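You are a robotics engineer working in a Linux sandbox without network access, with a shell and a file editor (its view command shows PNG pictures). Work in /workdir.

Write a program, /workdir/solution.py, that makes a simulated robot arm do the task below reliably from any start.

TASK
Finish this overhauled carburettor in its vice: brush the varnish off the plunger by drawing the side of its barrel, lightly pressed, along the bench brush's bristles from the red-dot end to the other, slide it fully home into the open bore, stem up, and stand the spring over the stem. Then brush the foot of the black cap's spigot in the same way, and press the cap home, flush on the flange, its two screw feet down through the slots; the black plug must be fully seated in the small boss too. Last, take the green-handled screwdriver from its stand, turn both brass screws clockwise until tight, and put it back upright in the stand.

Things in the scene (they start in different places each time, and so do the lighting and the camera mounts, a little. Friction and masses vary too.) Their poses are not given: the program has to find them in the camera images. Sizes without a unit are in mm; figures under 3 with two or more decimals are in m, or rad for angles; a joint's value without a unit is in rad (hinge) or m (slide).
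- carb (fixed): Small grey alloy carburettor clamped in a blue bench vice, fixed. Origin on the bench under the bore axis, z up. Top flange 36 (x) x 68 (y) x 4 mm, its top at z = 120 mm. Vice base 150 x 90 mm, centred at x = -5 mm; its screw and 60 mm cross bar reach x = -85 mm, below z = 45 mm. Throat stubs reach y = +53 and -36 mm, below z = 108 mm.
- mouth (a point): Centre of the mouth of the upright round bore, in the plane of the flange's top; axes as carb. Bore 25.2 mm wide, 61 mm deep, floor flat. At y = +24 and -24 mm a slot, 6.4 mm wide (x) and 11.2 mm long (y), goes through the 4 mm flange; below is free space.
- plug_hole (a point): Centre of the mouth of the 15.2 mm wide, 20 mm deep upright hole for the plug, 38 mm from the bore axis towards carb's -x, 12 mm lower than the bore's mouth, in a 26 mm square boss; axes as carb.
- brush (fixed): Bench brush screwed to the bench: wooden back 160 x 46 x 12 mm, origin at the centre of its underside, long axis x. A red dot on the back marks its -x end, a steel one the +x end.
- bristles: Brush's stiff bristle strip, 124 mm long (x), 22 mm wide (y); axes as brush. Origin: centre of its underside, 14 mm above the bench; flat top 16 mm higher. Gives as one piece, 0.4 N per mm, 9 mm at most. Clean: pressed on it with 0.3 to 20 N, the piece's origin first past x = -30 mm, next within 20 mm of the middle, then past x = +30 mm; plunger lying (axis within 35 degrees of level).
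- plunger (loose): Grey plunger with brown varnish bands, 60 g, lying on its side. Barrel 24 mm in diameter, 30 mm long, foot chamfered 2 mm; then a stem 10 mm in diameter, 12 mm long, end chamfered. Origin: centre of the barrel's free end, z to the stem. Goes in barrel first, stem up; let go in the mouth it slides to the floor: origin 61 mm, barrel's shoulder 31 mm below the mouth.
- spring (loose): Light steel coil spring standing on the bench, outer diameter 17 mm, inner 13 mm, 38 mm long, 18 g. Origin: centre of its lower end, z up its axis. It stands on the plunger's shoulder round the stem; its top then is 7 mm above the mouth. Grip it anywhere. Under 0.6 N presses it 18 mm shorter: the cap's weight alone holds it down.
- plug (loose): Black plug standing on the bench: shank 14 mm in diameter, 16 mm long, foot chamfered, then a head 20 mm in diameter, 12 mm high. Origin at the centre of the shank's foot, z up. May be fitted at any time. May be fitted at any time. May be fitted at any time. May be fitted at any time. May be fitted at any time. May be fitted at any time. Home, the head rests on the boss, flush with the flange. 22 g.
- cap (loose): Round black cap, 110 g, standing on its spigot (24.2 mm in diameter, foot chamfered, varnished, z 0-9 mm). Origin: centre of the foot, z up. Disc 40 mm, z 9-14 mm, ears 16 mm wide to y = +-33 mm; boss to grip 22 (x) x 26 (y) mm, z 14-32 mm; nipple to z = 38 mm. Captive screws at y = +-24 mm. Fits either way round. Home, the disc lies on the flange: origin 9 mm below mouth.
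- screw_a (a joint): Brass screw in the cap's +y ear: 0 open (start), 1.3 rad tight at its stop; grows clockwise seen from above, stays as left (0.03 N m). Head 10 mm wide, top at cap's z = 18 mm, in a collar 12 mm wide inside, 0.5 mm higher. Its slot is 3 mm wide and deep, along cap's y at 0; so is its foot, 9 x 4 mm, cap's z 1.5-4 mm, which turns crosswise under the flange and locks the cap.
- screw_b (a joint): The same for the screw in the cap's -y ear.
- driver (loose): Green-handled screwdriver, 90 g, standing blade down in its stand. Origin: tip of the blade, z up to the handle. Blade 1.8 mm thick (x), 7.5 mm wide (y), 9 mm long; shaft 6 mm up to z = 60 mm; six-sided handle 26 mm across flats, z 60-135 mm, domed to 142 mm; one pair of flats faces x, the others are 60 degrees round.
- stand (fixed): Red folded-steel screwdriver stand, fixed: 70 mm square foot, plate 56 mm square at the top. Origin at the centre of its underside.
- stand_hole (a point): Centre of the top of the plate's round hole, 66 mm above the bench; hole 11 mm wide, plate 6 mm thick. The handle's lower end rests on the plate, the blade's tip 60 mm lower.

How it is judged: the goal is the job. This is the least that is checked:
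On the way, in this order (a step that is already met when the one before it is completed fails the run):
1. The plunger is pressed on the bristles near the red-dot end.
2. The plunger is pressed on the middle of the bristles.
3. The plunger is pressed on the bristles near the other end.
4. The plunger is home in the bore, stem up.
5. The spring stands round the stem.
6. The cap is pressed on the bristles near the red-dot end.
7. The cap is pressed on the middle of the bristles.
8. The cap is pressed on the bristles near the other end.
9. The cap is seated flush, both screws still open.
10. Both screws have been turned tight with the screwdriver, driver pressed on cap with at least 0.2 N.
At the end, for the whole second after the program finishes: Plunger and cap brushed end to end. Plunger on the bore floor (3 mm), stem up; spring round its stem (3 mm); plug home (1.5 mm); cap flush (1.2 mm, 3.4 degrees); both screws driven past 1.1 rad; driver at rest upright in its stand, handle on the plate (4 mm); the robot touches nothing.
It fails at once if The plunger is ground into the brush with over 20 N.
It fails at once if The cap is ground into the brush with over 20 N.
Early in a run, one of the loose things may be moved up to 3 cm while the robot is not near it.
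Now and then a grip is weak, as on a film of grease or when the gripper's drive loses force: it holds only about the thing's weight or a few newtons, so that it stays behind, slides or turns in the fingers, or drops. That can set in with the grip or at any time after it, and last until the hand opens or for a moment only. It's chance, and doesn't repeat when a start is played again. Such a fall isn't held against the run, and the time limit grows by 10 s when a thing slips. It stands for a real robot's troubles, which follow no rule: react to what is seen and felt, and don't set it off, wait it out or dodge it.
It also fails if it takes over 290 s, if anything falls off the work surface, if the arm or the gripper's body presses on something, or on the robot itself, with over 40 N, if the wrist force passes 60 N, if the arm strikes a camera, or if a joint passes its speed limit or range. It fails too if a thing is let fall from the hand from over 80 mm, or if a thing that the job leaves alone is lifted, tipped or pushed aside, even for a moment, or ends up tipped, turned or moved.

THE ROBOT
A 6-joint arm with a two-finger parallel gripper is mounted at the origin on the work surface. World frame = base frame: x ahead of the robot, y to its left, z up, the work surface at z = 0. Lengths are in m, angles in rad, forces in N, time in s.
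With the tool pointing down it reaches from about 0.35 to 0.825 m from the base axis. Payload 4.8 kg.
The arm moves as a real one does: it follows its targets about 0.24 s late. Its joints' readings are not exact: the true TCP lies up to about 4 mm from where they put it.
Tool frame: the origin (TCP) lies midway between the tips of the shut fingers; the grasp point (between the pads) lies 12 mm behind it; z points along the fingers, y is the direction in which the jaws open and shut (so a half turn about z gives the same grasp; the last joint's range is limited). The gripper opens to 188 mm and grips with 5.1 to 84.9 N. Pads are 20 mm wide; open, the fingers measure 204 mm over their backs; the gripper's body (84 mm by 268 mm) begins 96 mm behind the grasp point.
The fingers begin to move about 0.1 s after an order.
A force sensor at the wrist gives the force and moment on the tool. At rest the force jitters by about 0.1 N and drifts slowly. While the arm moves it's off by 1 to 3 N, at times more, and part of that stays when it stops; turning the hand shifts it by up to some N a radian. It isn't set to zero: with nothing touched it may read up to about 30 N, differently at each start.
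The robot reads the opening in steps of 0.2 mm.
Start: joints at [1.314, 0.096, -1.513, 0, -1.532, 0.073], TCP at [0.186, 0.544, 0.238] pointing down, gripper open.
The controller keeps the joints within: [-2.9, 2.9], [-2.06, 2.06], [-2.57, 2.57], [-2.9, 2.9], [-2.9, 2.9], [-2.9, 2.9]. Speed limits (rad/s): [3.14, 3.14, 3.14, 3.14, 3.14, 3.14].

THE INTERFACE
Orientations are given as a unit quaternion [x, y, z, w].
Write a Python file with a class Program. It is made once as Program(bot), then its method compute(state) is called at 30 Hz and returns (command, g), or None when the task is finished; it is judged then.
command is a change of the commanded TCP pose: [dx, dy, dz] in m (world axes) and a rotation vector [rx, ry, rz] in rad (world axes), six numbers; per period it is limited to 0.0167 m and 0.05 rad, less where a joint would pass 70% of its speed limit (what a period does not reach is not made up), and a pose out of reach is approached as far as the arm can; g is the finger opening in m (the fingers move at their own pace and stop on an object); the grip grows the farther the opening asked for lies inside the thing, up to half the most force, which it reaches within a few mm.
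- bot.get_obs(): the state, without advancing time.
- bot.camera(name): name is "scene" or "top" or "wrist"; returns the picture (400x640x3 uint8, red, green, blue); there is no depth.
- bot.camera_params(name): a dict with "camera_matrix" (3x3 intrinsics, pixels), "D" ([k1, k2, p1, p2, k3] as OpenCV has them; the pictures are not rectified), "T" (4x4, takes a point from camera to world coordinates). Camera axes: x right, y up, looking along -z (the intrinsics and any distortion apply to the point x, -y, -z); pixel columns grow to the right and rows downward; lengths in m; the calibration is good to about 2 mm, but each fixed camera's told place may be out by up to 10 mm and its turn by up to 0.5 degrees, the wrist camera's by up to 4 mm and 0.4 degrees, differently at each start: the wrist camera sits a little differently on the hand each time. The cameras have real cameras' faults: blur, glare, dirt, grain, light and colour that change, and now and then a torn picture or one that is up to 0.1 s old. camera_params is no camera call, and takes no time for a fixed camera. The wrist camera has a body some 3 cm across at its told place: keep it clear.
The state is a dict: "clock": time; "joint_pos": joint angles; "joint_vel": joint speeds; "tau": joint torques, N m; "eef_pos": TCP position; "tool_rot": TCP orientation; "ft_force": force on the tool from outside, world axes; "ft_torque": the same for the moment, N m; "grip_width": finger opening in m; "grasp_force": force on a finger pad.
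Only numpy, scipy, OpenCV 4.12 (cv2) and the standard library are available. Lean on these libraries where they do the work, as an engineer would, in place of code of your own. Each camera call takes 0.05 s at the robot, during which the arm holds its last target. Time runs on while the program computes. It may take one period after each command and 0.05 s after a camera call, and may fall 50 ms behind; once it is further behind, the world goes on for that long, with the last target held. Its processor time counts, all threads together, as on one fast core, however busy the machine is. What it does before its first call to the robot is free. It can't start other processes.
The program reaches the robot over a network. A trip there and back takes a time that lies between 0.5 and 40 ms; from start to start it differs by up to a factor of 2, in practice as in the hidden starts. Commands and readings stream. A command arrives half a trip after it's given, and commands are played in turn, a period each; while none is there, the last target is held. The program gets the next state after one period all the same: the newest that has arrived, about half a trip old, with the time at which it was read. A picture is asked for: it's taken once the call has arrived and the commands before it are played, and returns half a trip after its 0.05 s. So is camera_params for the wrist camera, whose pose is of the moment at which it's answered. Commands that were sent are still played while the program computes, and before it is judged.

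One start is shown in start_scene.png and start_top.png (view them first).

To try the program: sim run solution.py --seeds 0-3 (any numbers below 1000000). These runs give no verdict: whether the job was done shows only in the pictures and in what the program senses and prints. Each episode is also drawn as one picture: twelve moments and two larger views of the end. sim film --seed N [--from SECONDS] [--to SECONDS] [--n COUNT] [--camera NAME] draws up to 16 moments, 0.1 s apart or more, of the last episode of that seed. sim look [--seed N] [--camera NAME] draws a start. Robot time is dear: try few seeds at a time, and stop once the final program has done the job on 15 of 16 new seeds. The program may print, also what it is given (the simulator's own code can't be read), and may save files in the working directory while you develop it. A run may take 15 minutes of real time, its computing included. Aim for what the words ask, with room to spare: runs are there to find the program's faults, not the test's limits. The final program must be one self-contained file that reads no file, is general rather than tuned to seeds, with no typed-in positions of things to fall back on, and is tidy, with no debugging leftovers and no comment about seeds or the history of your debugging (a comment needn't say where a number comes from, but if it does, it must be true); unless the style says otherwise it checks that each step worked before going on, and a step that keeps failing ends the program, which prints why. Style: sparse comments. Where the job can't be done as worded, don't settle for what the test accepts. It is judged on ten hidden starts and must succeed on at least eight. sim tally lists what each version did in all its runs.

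View /workdir/start_scene.png

View /workdir/start_top.png

```bash
cd /workdir; ls -la; sim --help; sim run --help; sim look --help; sim film --help; nproc; python3 -V; python3 -c "import scipy,numpy;print(scipy.__version__,numpy.__version__)"; pip list 2>/dev/null
```

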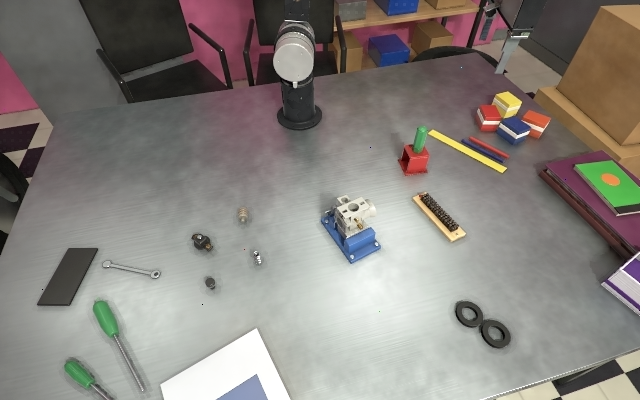

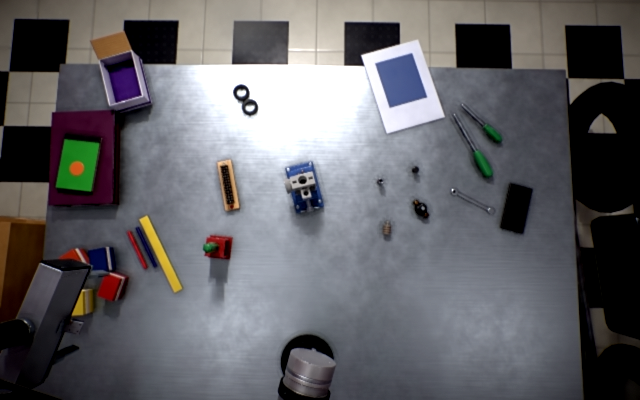

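```text
total 568
drwxr-xr-x  3 agent agent   4096 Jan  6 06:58 .
drwxr-xr-x 23 root  root    4096 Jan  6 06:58 ..
drwxr-xr-x  2 agent agent   4096 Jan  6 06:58 pics
-rw-r--r--  1 agent agent 315686 Jan  1  1970 start_scene.png
-rw-r--r--  1 agent agent 246887 Jan  1  1970 start_top.png
usage: sim [-h] {run,look,film,tally} ...

positional arguments:
  {run,look,film,tally}

options:
  -h, --help            show this help message and exit
usage: sim run [-h] [--seeds SEEDS] [--film] program

positional arguments:
  program

options:
  -h, --help     show this help message and exit
  --seeds SEEDS
  --film
usage: sim look [-h] [--seed SEED] [--camera CAMERA]

options:
  -h, --help       show this help message and exit
  --seed SEED
  --camera CAMERA
usage: sim film [-h] [--seed SEED] [--from START] [--to STOP] [--n N]
                [--camera CAMERA]

options:
  -h, --help       show this help message and exit
  --seed SEED
  --from START
  --to STOP
  --n N
  --camera CAMERA
4
Python 3.13.15
1.16.1 2.3.5
```

```bash
cd /workdir; for s in 0 1 2; do sim look --seed $s; done; sim look --seed 0 --camera wrist;  sim look --seed 0 --camera top; ls -la pics; sim tally
```

```text
picture: /workdir/pics/look_1.png
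picture: /workdir/pics/look_2.png
picture: /workdir/pics/look_3.png
picture: /workdir/pics/look_4.png
picture: /workdir/pics/look_5.png
total 1688
drwxr-xr-x 2 agent agent   4096 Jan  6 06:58 .
drwxr-xr-x 3 agent agent   4096 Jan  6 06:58 ..
-rw-r--r-- 1 agent agent 529916 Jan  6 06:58 look_1.png
-rw-r--r-- 1 agent agent 320273 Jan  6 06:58 look_2.png
-rw-r--r-- 1 agent agent 318477 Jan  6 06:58 look_3.png
-rw-r--r-- 1 agent agent 292480 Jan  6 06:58 look_4.png
-rw-r--r-- 1 agent agent 248030 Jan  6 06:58 look_5.png
no runs yet
```

View /workdir/pics/look_1.png

View /workdir/pics/look_2.png

View /workdir/pics/look_3.png

View /workdir/pics/look_4.png

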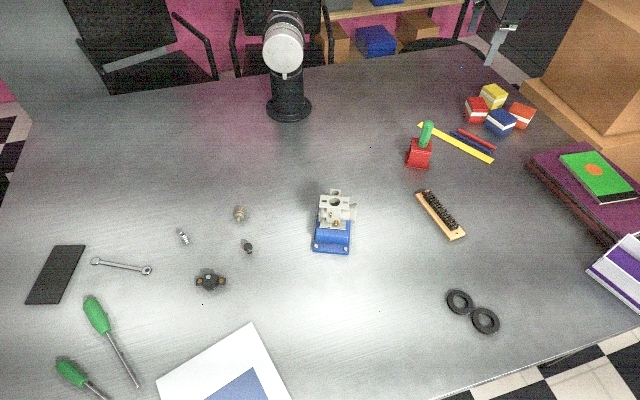

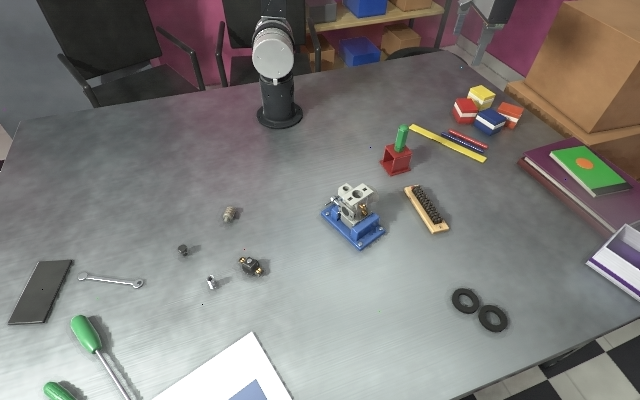

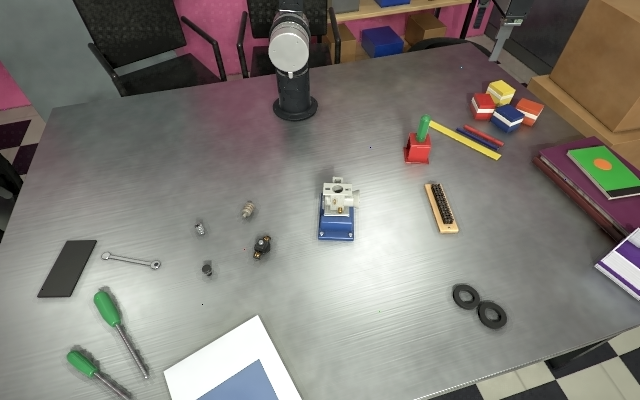

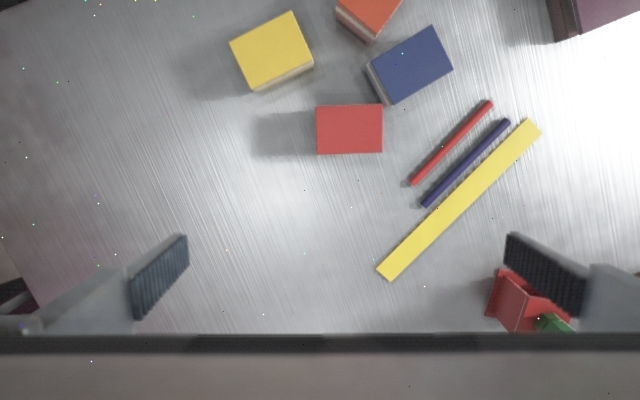

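```bash
mkdir -p /workdir/dev/d; cd /workdir; cat > dev/p0.py <<'E'
import numpy as np, pickle, cv2, os, time
from scipy.spatial.transform import Rotation as R
np.set_printoptions(precision=4,suppress=True)
class Program:
    def __init__(s,bot):
        s.bot=bot; s.g=s.run()
    def compute(s,st):
        s.st=st
        return next(s.g,None)
    def run(s):
        print(s.st); print(os.getcwd())
        d={}
        for n in ['scene','top','wrist']:
            d[n]=(s.bot.camera(n),s.bot.camera_params(n)); print(n,d[n][1])
        T=np.eye(4);T[:3,:3]=R.from_quat(s.st['tool_rot']).as_matrix();T[:3,3]=s.st['eef_pos']
        print(T); print(np.linalg.inv(T)@d['wrist'][1]['T'])
        pickle.dump(d,open('/workdir/dev/d/p0_%d.pkl'%(time.time()*10),'wb'))
        yield np.zeros(6),0.188
E
sim run dev/p0.py --seeds 0-1; ls dev/d
```

```text
seed 0: ran (1.51 s)
  peaks (forces smoothed over 0.04 s; joint_speed as a share of its limit): {'wrist_N': 0.05, 'joint_speed': 0.0}
  printed:
    {'clock': 0.0, 'joint_pos': array([ 1.3134,  0.0965, -1.5132,  0.0046, -1.5286,  0.0732]), 'joint_vel': array([ 0.0012, -0.0012, -0.0021, -0.001 , -0.0017,  0.    ]), 'tau': array([  0.0058, -34.7536,  25.775 ,  -1.2213,  -0.2324,   0.0028]), 'eef_pos': array([0.1852, 0.5455, 0.2381]), 'tool_rot': array([ 0.8139,  0.581 , -0.0002, -0.0028]), 'ft_force': array([  8.3328,  16.1837, -27.1184]), 'ft_torque': array([ 0.4021, -0.5034, -0.176 ]), 'grasp_force': 0.0, 'grip_width': 0.18821200000000002}
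    /workdir
    scene {'camera_matrix': array([[339.01,   0.  , 316.53],
           [  0.  , 338.1 , 192.51],
           [  0.  ,   0.  ,   1.  ]]), 'D': array([ 0.057, -0.05 ,  0.   ,  0.   ,  0.   ]), 'T': array([[ 0.2792, -0.7301,  0.6237,  1.0017],
           [ 0.9602,  0.208 , -0.1865, -0.1917],
           [ 0.0064,  0.6509,  0.7591,  0.739 ],
           [ 0.    ,  0.    ,  0.    ,  1.    ]])}
    top {'camera_matrix': array([[391.58,   0.  , 319.92],
           [  0.  , 391.13, 198.51],
           [  0.  ,   0.  ,   1.  ]]), 'D': array([-0.0539,  0.0591, -0.0008,  0.0007, -0.0192]), 'T': array([[-0.0102,  0.9941, -0.1082,  0.3636],
           [-0.9999, -0.0099,  0.0028, -0.0442],
           [ 0.0017,  0.1082,  0.9941,  1.2315],
           [ 0.    ,  0.    ,  0.    ,  1.    ]])}
    wrist {'camera_matrix': array([[360.05  ,   0.    , 321.075 ],
           [  0.    , 359.5917, 202.1417],
           [  0.    ,   0.    ,   1.    ]]), 'D': array([-0.0553,  0.0627, -0.0009,  0.0009, -0.0205]), 'T': array([[ 0.9459,  0.3149,  0.0778,  0.1959],
           [-0.3244,  0.9213,  0.2143,  0.6184],
           [-0.0042, -0.228 ,  0.9737,  0.4397],
           [ 0.    ,  0.    ,  0.    ,  1.    ]])}
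    [[ 0.3248  0.9458 -0.0036  0.1852]
     [ 0.9458 -0.3248  0.0043  0.5455]
     [ 0.0029 -0.0049 -1.      0.2381]
     [ 0.      0.      0.      1.    ]]
    [[ 0.0005  0.973   0.2308  0.073 ]
     [ 1.     -0.0003 -0.0008 -0.0145]
     [-0.0007  0.2308 -0.973  -0.2013]
     [ 0.      0.      0.      1.    ]]
seed 1: ran (1.52 s)
  peaks (forces smoothed over 0.04 s; joint_speed as a share of its limit): {'wrist_N': 0.05, 'joint_speed': 0.0}
  printed:
    {'clock': 0.0, 'joint_pos': array([ 1.3134,  0.0965, -1.5132,  0.0046, -1.5286,  0.0733]), 'joint_vel': array([-0.0004, -0.0001, -0.0017, -0.0002,  0.0027,  0.002 ]), 'tau': array([  0.0073, -34.7624,  25.7783,  -1.2203,  -0.2249,   0.0063]), 'eef_pos': array([0.1852, 0.5455, 0.2381]), 'tool_rot': array([ 0.8139,  0.581 , -0.0002, -0.0028]), 'ft_force': array([  2.4564, -15.3086,  -6.9896]), 'ft_torque': array([-0.1659,  0.0604, -0.1788]), 'grasp_force': 0.0, 'grip_width': 0.18821200000000002}
    /workdir
    scene {'camera_matrix': array([[339.01,   0.  , 316.53],
           [  0.  , 338.1 , 192.51],
           [  0.  ,   0.  ,   1.  ]]), 'D': array([ 0.057, -0.05 ,  0.   ,  0.   ,  0.   ]), 'T': array([[ 0.3238, -0.6992,  0.6374,  1.0062],
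           [ 0.9461,  0.2327, -0.2254, -0.212 ],
           [ 0.0093,  0.676 ,  0.7369,  0.6968],
           [ 0.    ,  0.    ,  0.    ,  1.    ]])}
    top {'camera_matrix': array([[391.58,   0.  , 319.92],
           [  0.  , 391.13, 198.51],
           [  0.  ,   0.  ,   1.  ]]), 'D': array([-0.0539,  0.0591, -0.0008,  0.0007, -0.0192]), 'T': array([[-0.0199,  0.9928, -0.1178,  0.3411],
           [-0.9998, -0.0205, -0.0034, -0.0321],
           [-0.0058,  0.1177,  0.993 ,  1.2494],
           [ 0.    ,  0.    ,  0.    ,  1.    ]])}
    wrist {'camera_matrix': array([[360.05  ,   0.    , 321.075 ],
           [  0.    , 359.5917, 202.1417],
           [  0.    ,   0.    ,   1.    ]]), 'D': array([-0.0553,  0.0627, -0.0009,  0.0009, -0.0205]), 'T': array([[ 0.9459,  0.3149,  0.0778,  0.1959],
           [-0.3244,  0.9213,  0.2143,  0.6184],
           [-0.0042, -0.2279,  0.9737,  0.4397],
           [ 0.    ,  0.    ,  0.    ,  1.    ]])}
    [[ 0.3248  0.9458 -0.0036  0.1852]
     [ 0.9458 -0.3248  0.0043  0.5455]
     [ 0.0029 -0.0048 -1.      0.2381]
     [ 0.      0.      0.      1.    ]]
    [[ 0.0005  0.973   0.2308  0.073 ]
     [ 1.     -0.0003 -0.0008 -0.0145]
     [-0.0007  0.2308 -0.973  -0.2013]
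     [ 0.      0.      0.      1.    ]]
seed 0 drawn, picture: /workdir/pics/film_2_0.png
seed 1 drawn, picture: /workdir/pics/film_2_1.png
2 run
p0_17992187528.pkl
p0_17992187532.pkl
```

```bash
cd /workdir; cat > dev/v0.py <<'E'
import pickle,glob,cv2,numpy as np
d=pickle.load(open(sorted(glob.glob('dev/d/p0*'))[0],'rb'))
im,p=d['top']
cv2.imwrite('dev/a.png',cv2.resize(im[100:320,150:500,::-1],None,fx=4,fy=4,interpolation=cv2.INTER_CUBIC))
im,p=d['scene']
def bp(u,v,z):
    x=cv2.undistortPoints(np.array([[[u,v]]],float),p['camera_matrix'],p['D'])[0,0]
    r=p['T'][:3,:3]@[x[0],-x[1],-1];o=p['T'][:3,3];return o+r*(z-o[2])/r[2]
for n,a in dict(carb=(335,202,.12),pl=(240,213,.012),sp=(184,237,.02),plug=(248,246,.014),cap=(210,280,.015),br=(440,213,.02),st=(419,147,.066)).items(): print(n,bp(*a))
E
python3 dev/v0.py
```

View /workdir/dev/a.png

```text
carb [ 0.53329437 -0.00616654  0.12      ]
pl [ 0.41782786 -0.23009891  0.012     ]
sp [ 0.46097523 -0.37263909  0.02      ]
plug [ 0.52720626 -0.22510699  0.014     ]
cap [ 0.59353235 -0.3214057   0.015     ]
br [0.56926719 0.27916902 0.02      ]
st [0.36141271 0.31340072 0.066     ]
```

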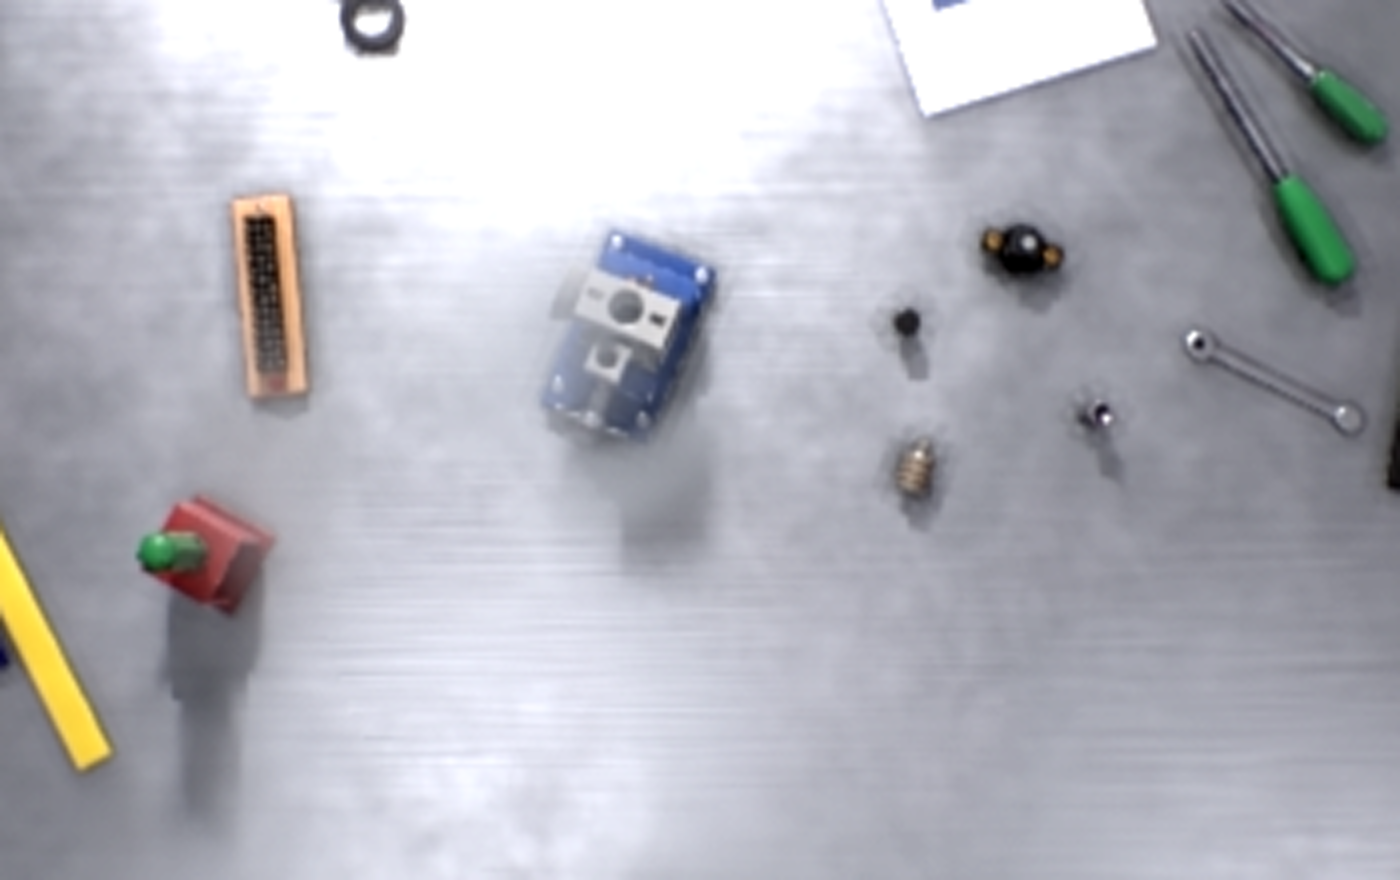

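```bash
cd /workdir; cat > dev/p1.py <<'E'
import numpy as np, pickle, cv2, os, time
from scipy.spatial.transform import Rotation as R
np.set_printoptions(precision=4,suppress=True)
def down(yaw,tilt=0): return R.from_euler('z',yaw)*R.from_euler('x',np.pi)*R.from_euler('y',tilt)
class Program:
    def __init__(s,bot):
        s.bot=bot; s.gen=s.run(); s.log=[]; s.pics=[]; s.g=.188; s.p=None
    def compute(s,st):
        s.st=st
        if s.p is None: s.p=st['eef_pos'].copy(); s.r=R.from_quat(st['tool_rot'])
        s.log.append((st,s.p.copy(),s.r.as_quat(),s.g))
        o=next(s.gen,None)
        if o is None: pickle.dump((s.log,s.pics),open('/workdir/dev/d/p1.pkl','wb'))
        return o
    def step(s,p,r):
        c=np.r_[p-s.p,(r*s.r.inv()).as_rotvec()]; s.p,s.r=p,r
        yield c,s.g
    def wait(s,t):
        for _ in range(int(t*30)): yield from s.step(s.p,s.r)
    def move(s,p,r=None,v=.3,w=1.0):
        p=np.array(p,float); r=r or s.r
        p0,r0=s.p,s.r; rv=(r*r0.inv()).as_rotvec()
        n=int(30*max(.3,1.5*np.linalg.norm(p-p0)/v,1.5*np.linalg.norm(rv)/w))
        for i in range(1,n+1):
            u=i/n;u=u*u*(3-2*u)
            yield from s.step(p0+u*(p-p0),R.from_rotvec(rv*u)*r0)
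    def pic(s,tag,cam='wrist'):
        yield from s.wait(.7)
        s.pics.append((tag,s.bot.camera(cam),s.bot.camera_params(cam),s.st))
        print(len(s.pics)-1,tag,round(s.st['clock'],1),(s.st['eef_pos']-s.p)*1e3,(R.from_quat(s.st['tool_rot'])*s.r.inv()).as_rotvec(),s.st['joint_pos'],s.st['ft_force'],s.st['grip_width'])
    def run(s):
        yield from s.move([.361,.313,.25],down(.7)); yield from s.pic('stand')
        yield from s.move([.361,.313,.16]); yield from s.pic('stand')
        yield from s.move([.361,.313,.16],down(-.5)); yield from s.pic('stand')
        yield from s.move([.361,.313,.16],down(-.5,.6)); yield from s.pic('stand')
        yield from s.move([.361,.313,.17],down(-.5,-.6)); yield from s.pic('stand')
        yield from s.move([.361,.313,.2],down(0))
        yield from s.move([.54,.279,.15],down(0)); yield from s.pic('brush')
        yield from s.move([.54,.279,.06],down(0)); yield from s.pic('brush')
        yield from s.move([.54,.2,.2],down(0))
        yield from s.move([.52,0,.2],down(0)); yield from s.pic('carb')
        yield from s.move([.53,0,.135],down(-.3)); yield from s.pic('carb')
        yield from s.move([.53,0,.135],down(1.2)); yield from s.pic('carb')
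        yield from s.move([.53,0,.135],down(-.3))
        yield from s.move([.53,0,.135],down(-1.9)); yield from s.pic('carb')
        yield from s.move([.53,0,.15],down(-.3,.78)); yield from s.pic('carb')
        yield from s.move([.53,0,.15],down(-.3,-.78)); yield from s.pic('carb')
        yield from s.move([.53,0,.2],down(0))
        yield from s.move([.47,-.29,.2],down(0)); yield from s.pic('parts')
        for n,p in dict(pl=(.418,-.23),sp=(.461,-.373),plug=(.527,-.225),cap=(.593,-.321)).items():
            yield from s.move([p[0],p[1],.06],down(0)); yield from s.pic(n)
            yield from s.move([p[0],p[1],.06],down(-1.3)); yield from s.pic(n)
        yield from s.move([.5,-.13,.1],down(0))
        for g in (.1,.06,.03,.014,0):
            s.g=g; yield from s.wait(.5); yield from s.pic('fingers')
        yield from s.move([.5,-.13,.008]); yield from s.wait(1)
        f0=s.st['ft_force'].copy()
        for i in range(300):
            yield from s.step(s.p-[0,0,.0001],s.r)
            if s.st['ft_force'][2]-f0[2]>8: break
        yield from s.pic('touch')
        yield from s.move(s.p+[.001,0,0]); yield from s.wait(1)
        yield from s.move(s.p+[0,0,.02]); yield from s.wait(1)
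E
sim run dev/p1.py --seeds 0
cat > dev/mont.py <<'E'
import cv2,numpy as np
def mont(ims,cols=3,out='/workdir/dev/a.png',labels=None):
    ims=[np.ascontiguousarray(i) for i in ims]
    if labels:
        for i,l in zip(ims,labels): cv2.putText(i,str(l),(4,16),0,.5,(255,255,0),1)
    while len(ims)%cols: ims.append(np.zeros_like(ims[0]))
    cv2.imwrite(out,np.vstack([np.hstack(ims[i:i+cols]) for i in range(0,len(ims),cols)])[:,:,::-1])
E
cd dev; python3 -c "
import pickle;from mont import *
l,p=pickle.load(open('d/p1.pkl','rb'))
mont([x[1] for x in p[:9]],3,'a.png',list(map(str,range(9))));mont([x[1] for x in p[9:18]],3,'b.png',range(9,18));mont([x[1] for x in p[18:]],3,'c.png',range(18,30))"
```

```text
seed 0: ran (73.04 s)
  peaks (forces smoothed over 0.04 s; joint_speed as a share of its limit): {'wrist_N': 21.47, 'joint_speed': 0.36}
  printed:
    0 stand 2.1 [ 1.0015 -1.4075  0.3767] [-0.0059 -0.0012  0.0014] [ 0.8023 -0.1554 -1.7378 -0.0049 -1.5626  0.101 ] [  9.1665  16.1529 -27.4729] 0.188001
    1 stand 3.3 [ 1.1689 -1.5332  0.8599] [-0.0056 -0.0013  0.0013] [ 0.8018 -0.1327 -1.8852 -0.0049 -1.3921  0.1014] [  9.0728  15.9068 -27.2796] 0.188001
    2 stand 5.9 [ 0.9332 -1.864  -0.2311] [-0.0033  0.0054  0.0009] [ 0.7967 -0.1296 -1.8839  0.0016 -1.3934  1.2956] [  9.4782  14.4438 -27.0369] 0.188001
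    3 stand 7.5 [ 1.0402 -1.3362  0.4929] [-0.0016  0.0056 -0.0019] [ 1.2299 -0.1673 -2.0933 -0.6003 -1.3691  1.9007] [  9.467   14.5354 -26.5162] 0.188001
    4 stand 10.1 [ 1.0057 -1.6204  0.2937] [-0.002   0.0036  0.0042] [ 0.433   0.1803 -1.6276  0.4739 -1.7097  0.9057] [  9.0043  14.2103 -27.6517] 0.188001
    5 brush 12.9 [ 0.8237 -1.5114  0.4539] [-0.0052  0.0028  0.0013] [ 0.5448  0.2119 -1.5502 -0.003  -1.3845  0.5441] [  9.3926  15.2875 -27.1544] 0.188001
    6 brush 14.1 [ 1.3536 -1.5187  0.9022] [-0.0048  0.0024  0.0015] [ 0.5443  0.2749 -1.6493 -0.0031 -1.2219  0.5439] [  9.2285  15.3635 -27.1031] 0.188001
    7 carb 16.7 [ 1.0217 -1.0628  0.3664] [-0.0044  0.0032  0.0013] [ 0.0814 -0.0331 -1.7171 -0.0042 -1.4611  0.0805] [  9.2801  15.3786 -27.4061] 0.188001
    8 carb 17.9 [ 1.1898 -1.8038  0.9423] [-0.0044  0.0035  0.0012] [ 0.0784  0.023  -1.7832 -0.0042 -1.3392  0.3782] [  9.3571  14.9729 -27.4001] 0.188001
    9 carb 20.9 [ 0.9634 -1.8031  0.2248] [-0.0038 -0.0031  0.0001] [ 0.0784  0.0165 -1.7912 -0.0042 -1.3311 -1.1207] [  8.4775  16.4848 -27.2866] 0.188001
    10 carb 26.3 [ 1.1206 -1.6036 -0.0131] [0.0043 0.0046 0.0011] [ 0.0727  0.0245 -1.7827  0.0048 -1.3387  1.9705] [  7.6901  13.3086 -26.985 ] 0.188001
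    11 carb 29.6 [ 0.9891 -1.6983  0.2972] [-0.0034  0.0045 -0.0029] [ 0.3608 -0.6218 -2.529  -0.7237 -0.7156  1.0946] [  9.0546  14.661  -26.3637] 0.188001
    12 carb 32.7 [ 1.2328 -2.1486  0.2283] [-0.002   0.0026  0.0031] [-0.0471  0.7359 -1.0368  0.2043 -2.126   0.2897] [  8.8821  14.641  -28.0502] 0.188001
    13 parts 36.2 [ 1.0175 -1.6576  0.368 ] [-0.006   0.0035  0.0015] [-0.4741  0.0492 -1.6346 -0.007  -1.458  -0.4749] [  9.3552  14.6573 -26.5866] 0.188001
    14 pl 37.8 [ 1.0801 -1.6091  0.6427] [-0.0046  0.0033  0.001 ] [-0.413  -0.0541 -2.007  -0.006  -1.1899 -0.4117] [  9.102   14.7338 -27.1098] 0.188001
    15 pl 40.5 [ 1.037  -1.5959  0.283 ] [0.0013 0.0054 0.001 ] [-0.4165 -0.0493 -2.0026 -0.0011 -1.1937  0.8829] [  8.8074  14.015  -27.115 ] 0.188001
    16 sp 43.2 [ 1.2894 -1.4998  0.3202] [-0.0049  0.0024  0.0013] [-0.607   0.2378 -1.6951 -0.0058 -1.2079 -0.6063] [  9.7205  15.2634 -27.0115] 0.188001
    17 sp 45.9 [ 1.0072 -1.6414  0.3427] [0.0014 0.0057 0.0009] [-0.6096  0.2433 -1.6882 -0.0022 -1.2155  0.6903] [  8.6649  13.6642 -27.1472] 0.188001
    18 plug 48.6 [ 1.1688 -1.2707  0.3542] [-0.0046  0.0031  0.0016] [-0.3283  0.1899 -1.7508 -0.0058 -1.2024 -0.3278] [  9.2962  15.0905 -26.9404] 0.188001
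    19 plug 51.3 [ 0.9869 -1.6712  0.4116] [0.0013 0.0053 0.0008] [-0.3322  0.1938 -1.7457 -0.0006 -1.2076  0.9672] [  8.6065  13.6295 -26.9736] 0.188001
    20 cap 54.0 [ 1.0761 -1.4091  0.3195] [-0.0046  0.0029  0.0013] [-0.4323  0.4379 -1.4445 -0.0057 -1.26   -0.4318] [  9.3827  14.9673 -27.3973] 0.188001
    21 cap 56.7 [ 1.0207 -1.6068  0.3423] [0.0014 0.0056 0.0009] [-0.4349  0.4428 -1.4375 -0.0012 -1.267   0.8646] [  8.6469  13.7438 -27.0534] 0.188001
    22 fingers 59.9 [ 1.0836 -1.4559  0.3357] [-0.0048  0.003   0.0015] [-0.1719  0.0126 -1.8627 -0.0055 -1.2684 -0.1718] [  9.8022  15.3479 -27.2176] 0.100014
    23 fingers 61.1 [ 1.0714 -1.4907  0.3318] [-0.0048  0.003   0.0011] [-0.1719  0.0126 -1.8627 -0.0055 -1.2684 -0.1714] [  9.7927  15.0605 -27.4076] 0.059924000000000005
    24 fingers 62.4 [ 1.0891 -1.4842  0.3471] [-0.0049  0.003   0.0012] [-0.1719  0.0126 -1.8627 -0.0056 -1.2684 -0.1714] [  9.7948  15.3455 -27.1899] 0.029962000000000003
    25 fingers 63.7 [ 1.0696 -1.4869  0.3256] [-0.0049  0.003   0.0011] [-0.1719  0.0126 -1.8627 -0.0056 -1.2684 -0.1714] [  9.7955  15.2881 -27.1485] 0.013926000000000001
    26 fingers 64.9 [ 1.0731 -1.4762  0.3302] [-0.0049  0.003   0.0012] [-0.1719  0.0126 -1.8627 -0.0056 -1.2684 -0.1714] [  9.7458  14.9972 -26.9658] 0.000422
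    27 touch 69.1 [ 1.0285 -1.4948  2.4688] [-0.0046  0.0042  0.0015] [-0.1719  0.1155 -1.9486 -0.006  -1.0808 -0.1706] [  8.0824  14.6884 -14.7696] 0.000422
seed 0 drawn, picture: /workdir/pics/film_3_0.png
1 run
```

View /workdir/dev/a.png

View /workdir/dev/b.png

View /workdir/dev/c.png

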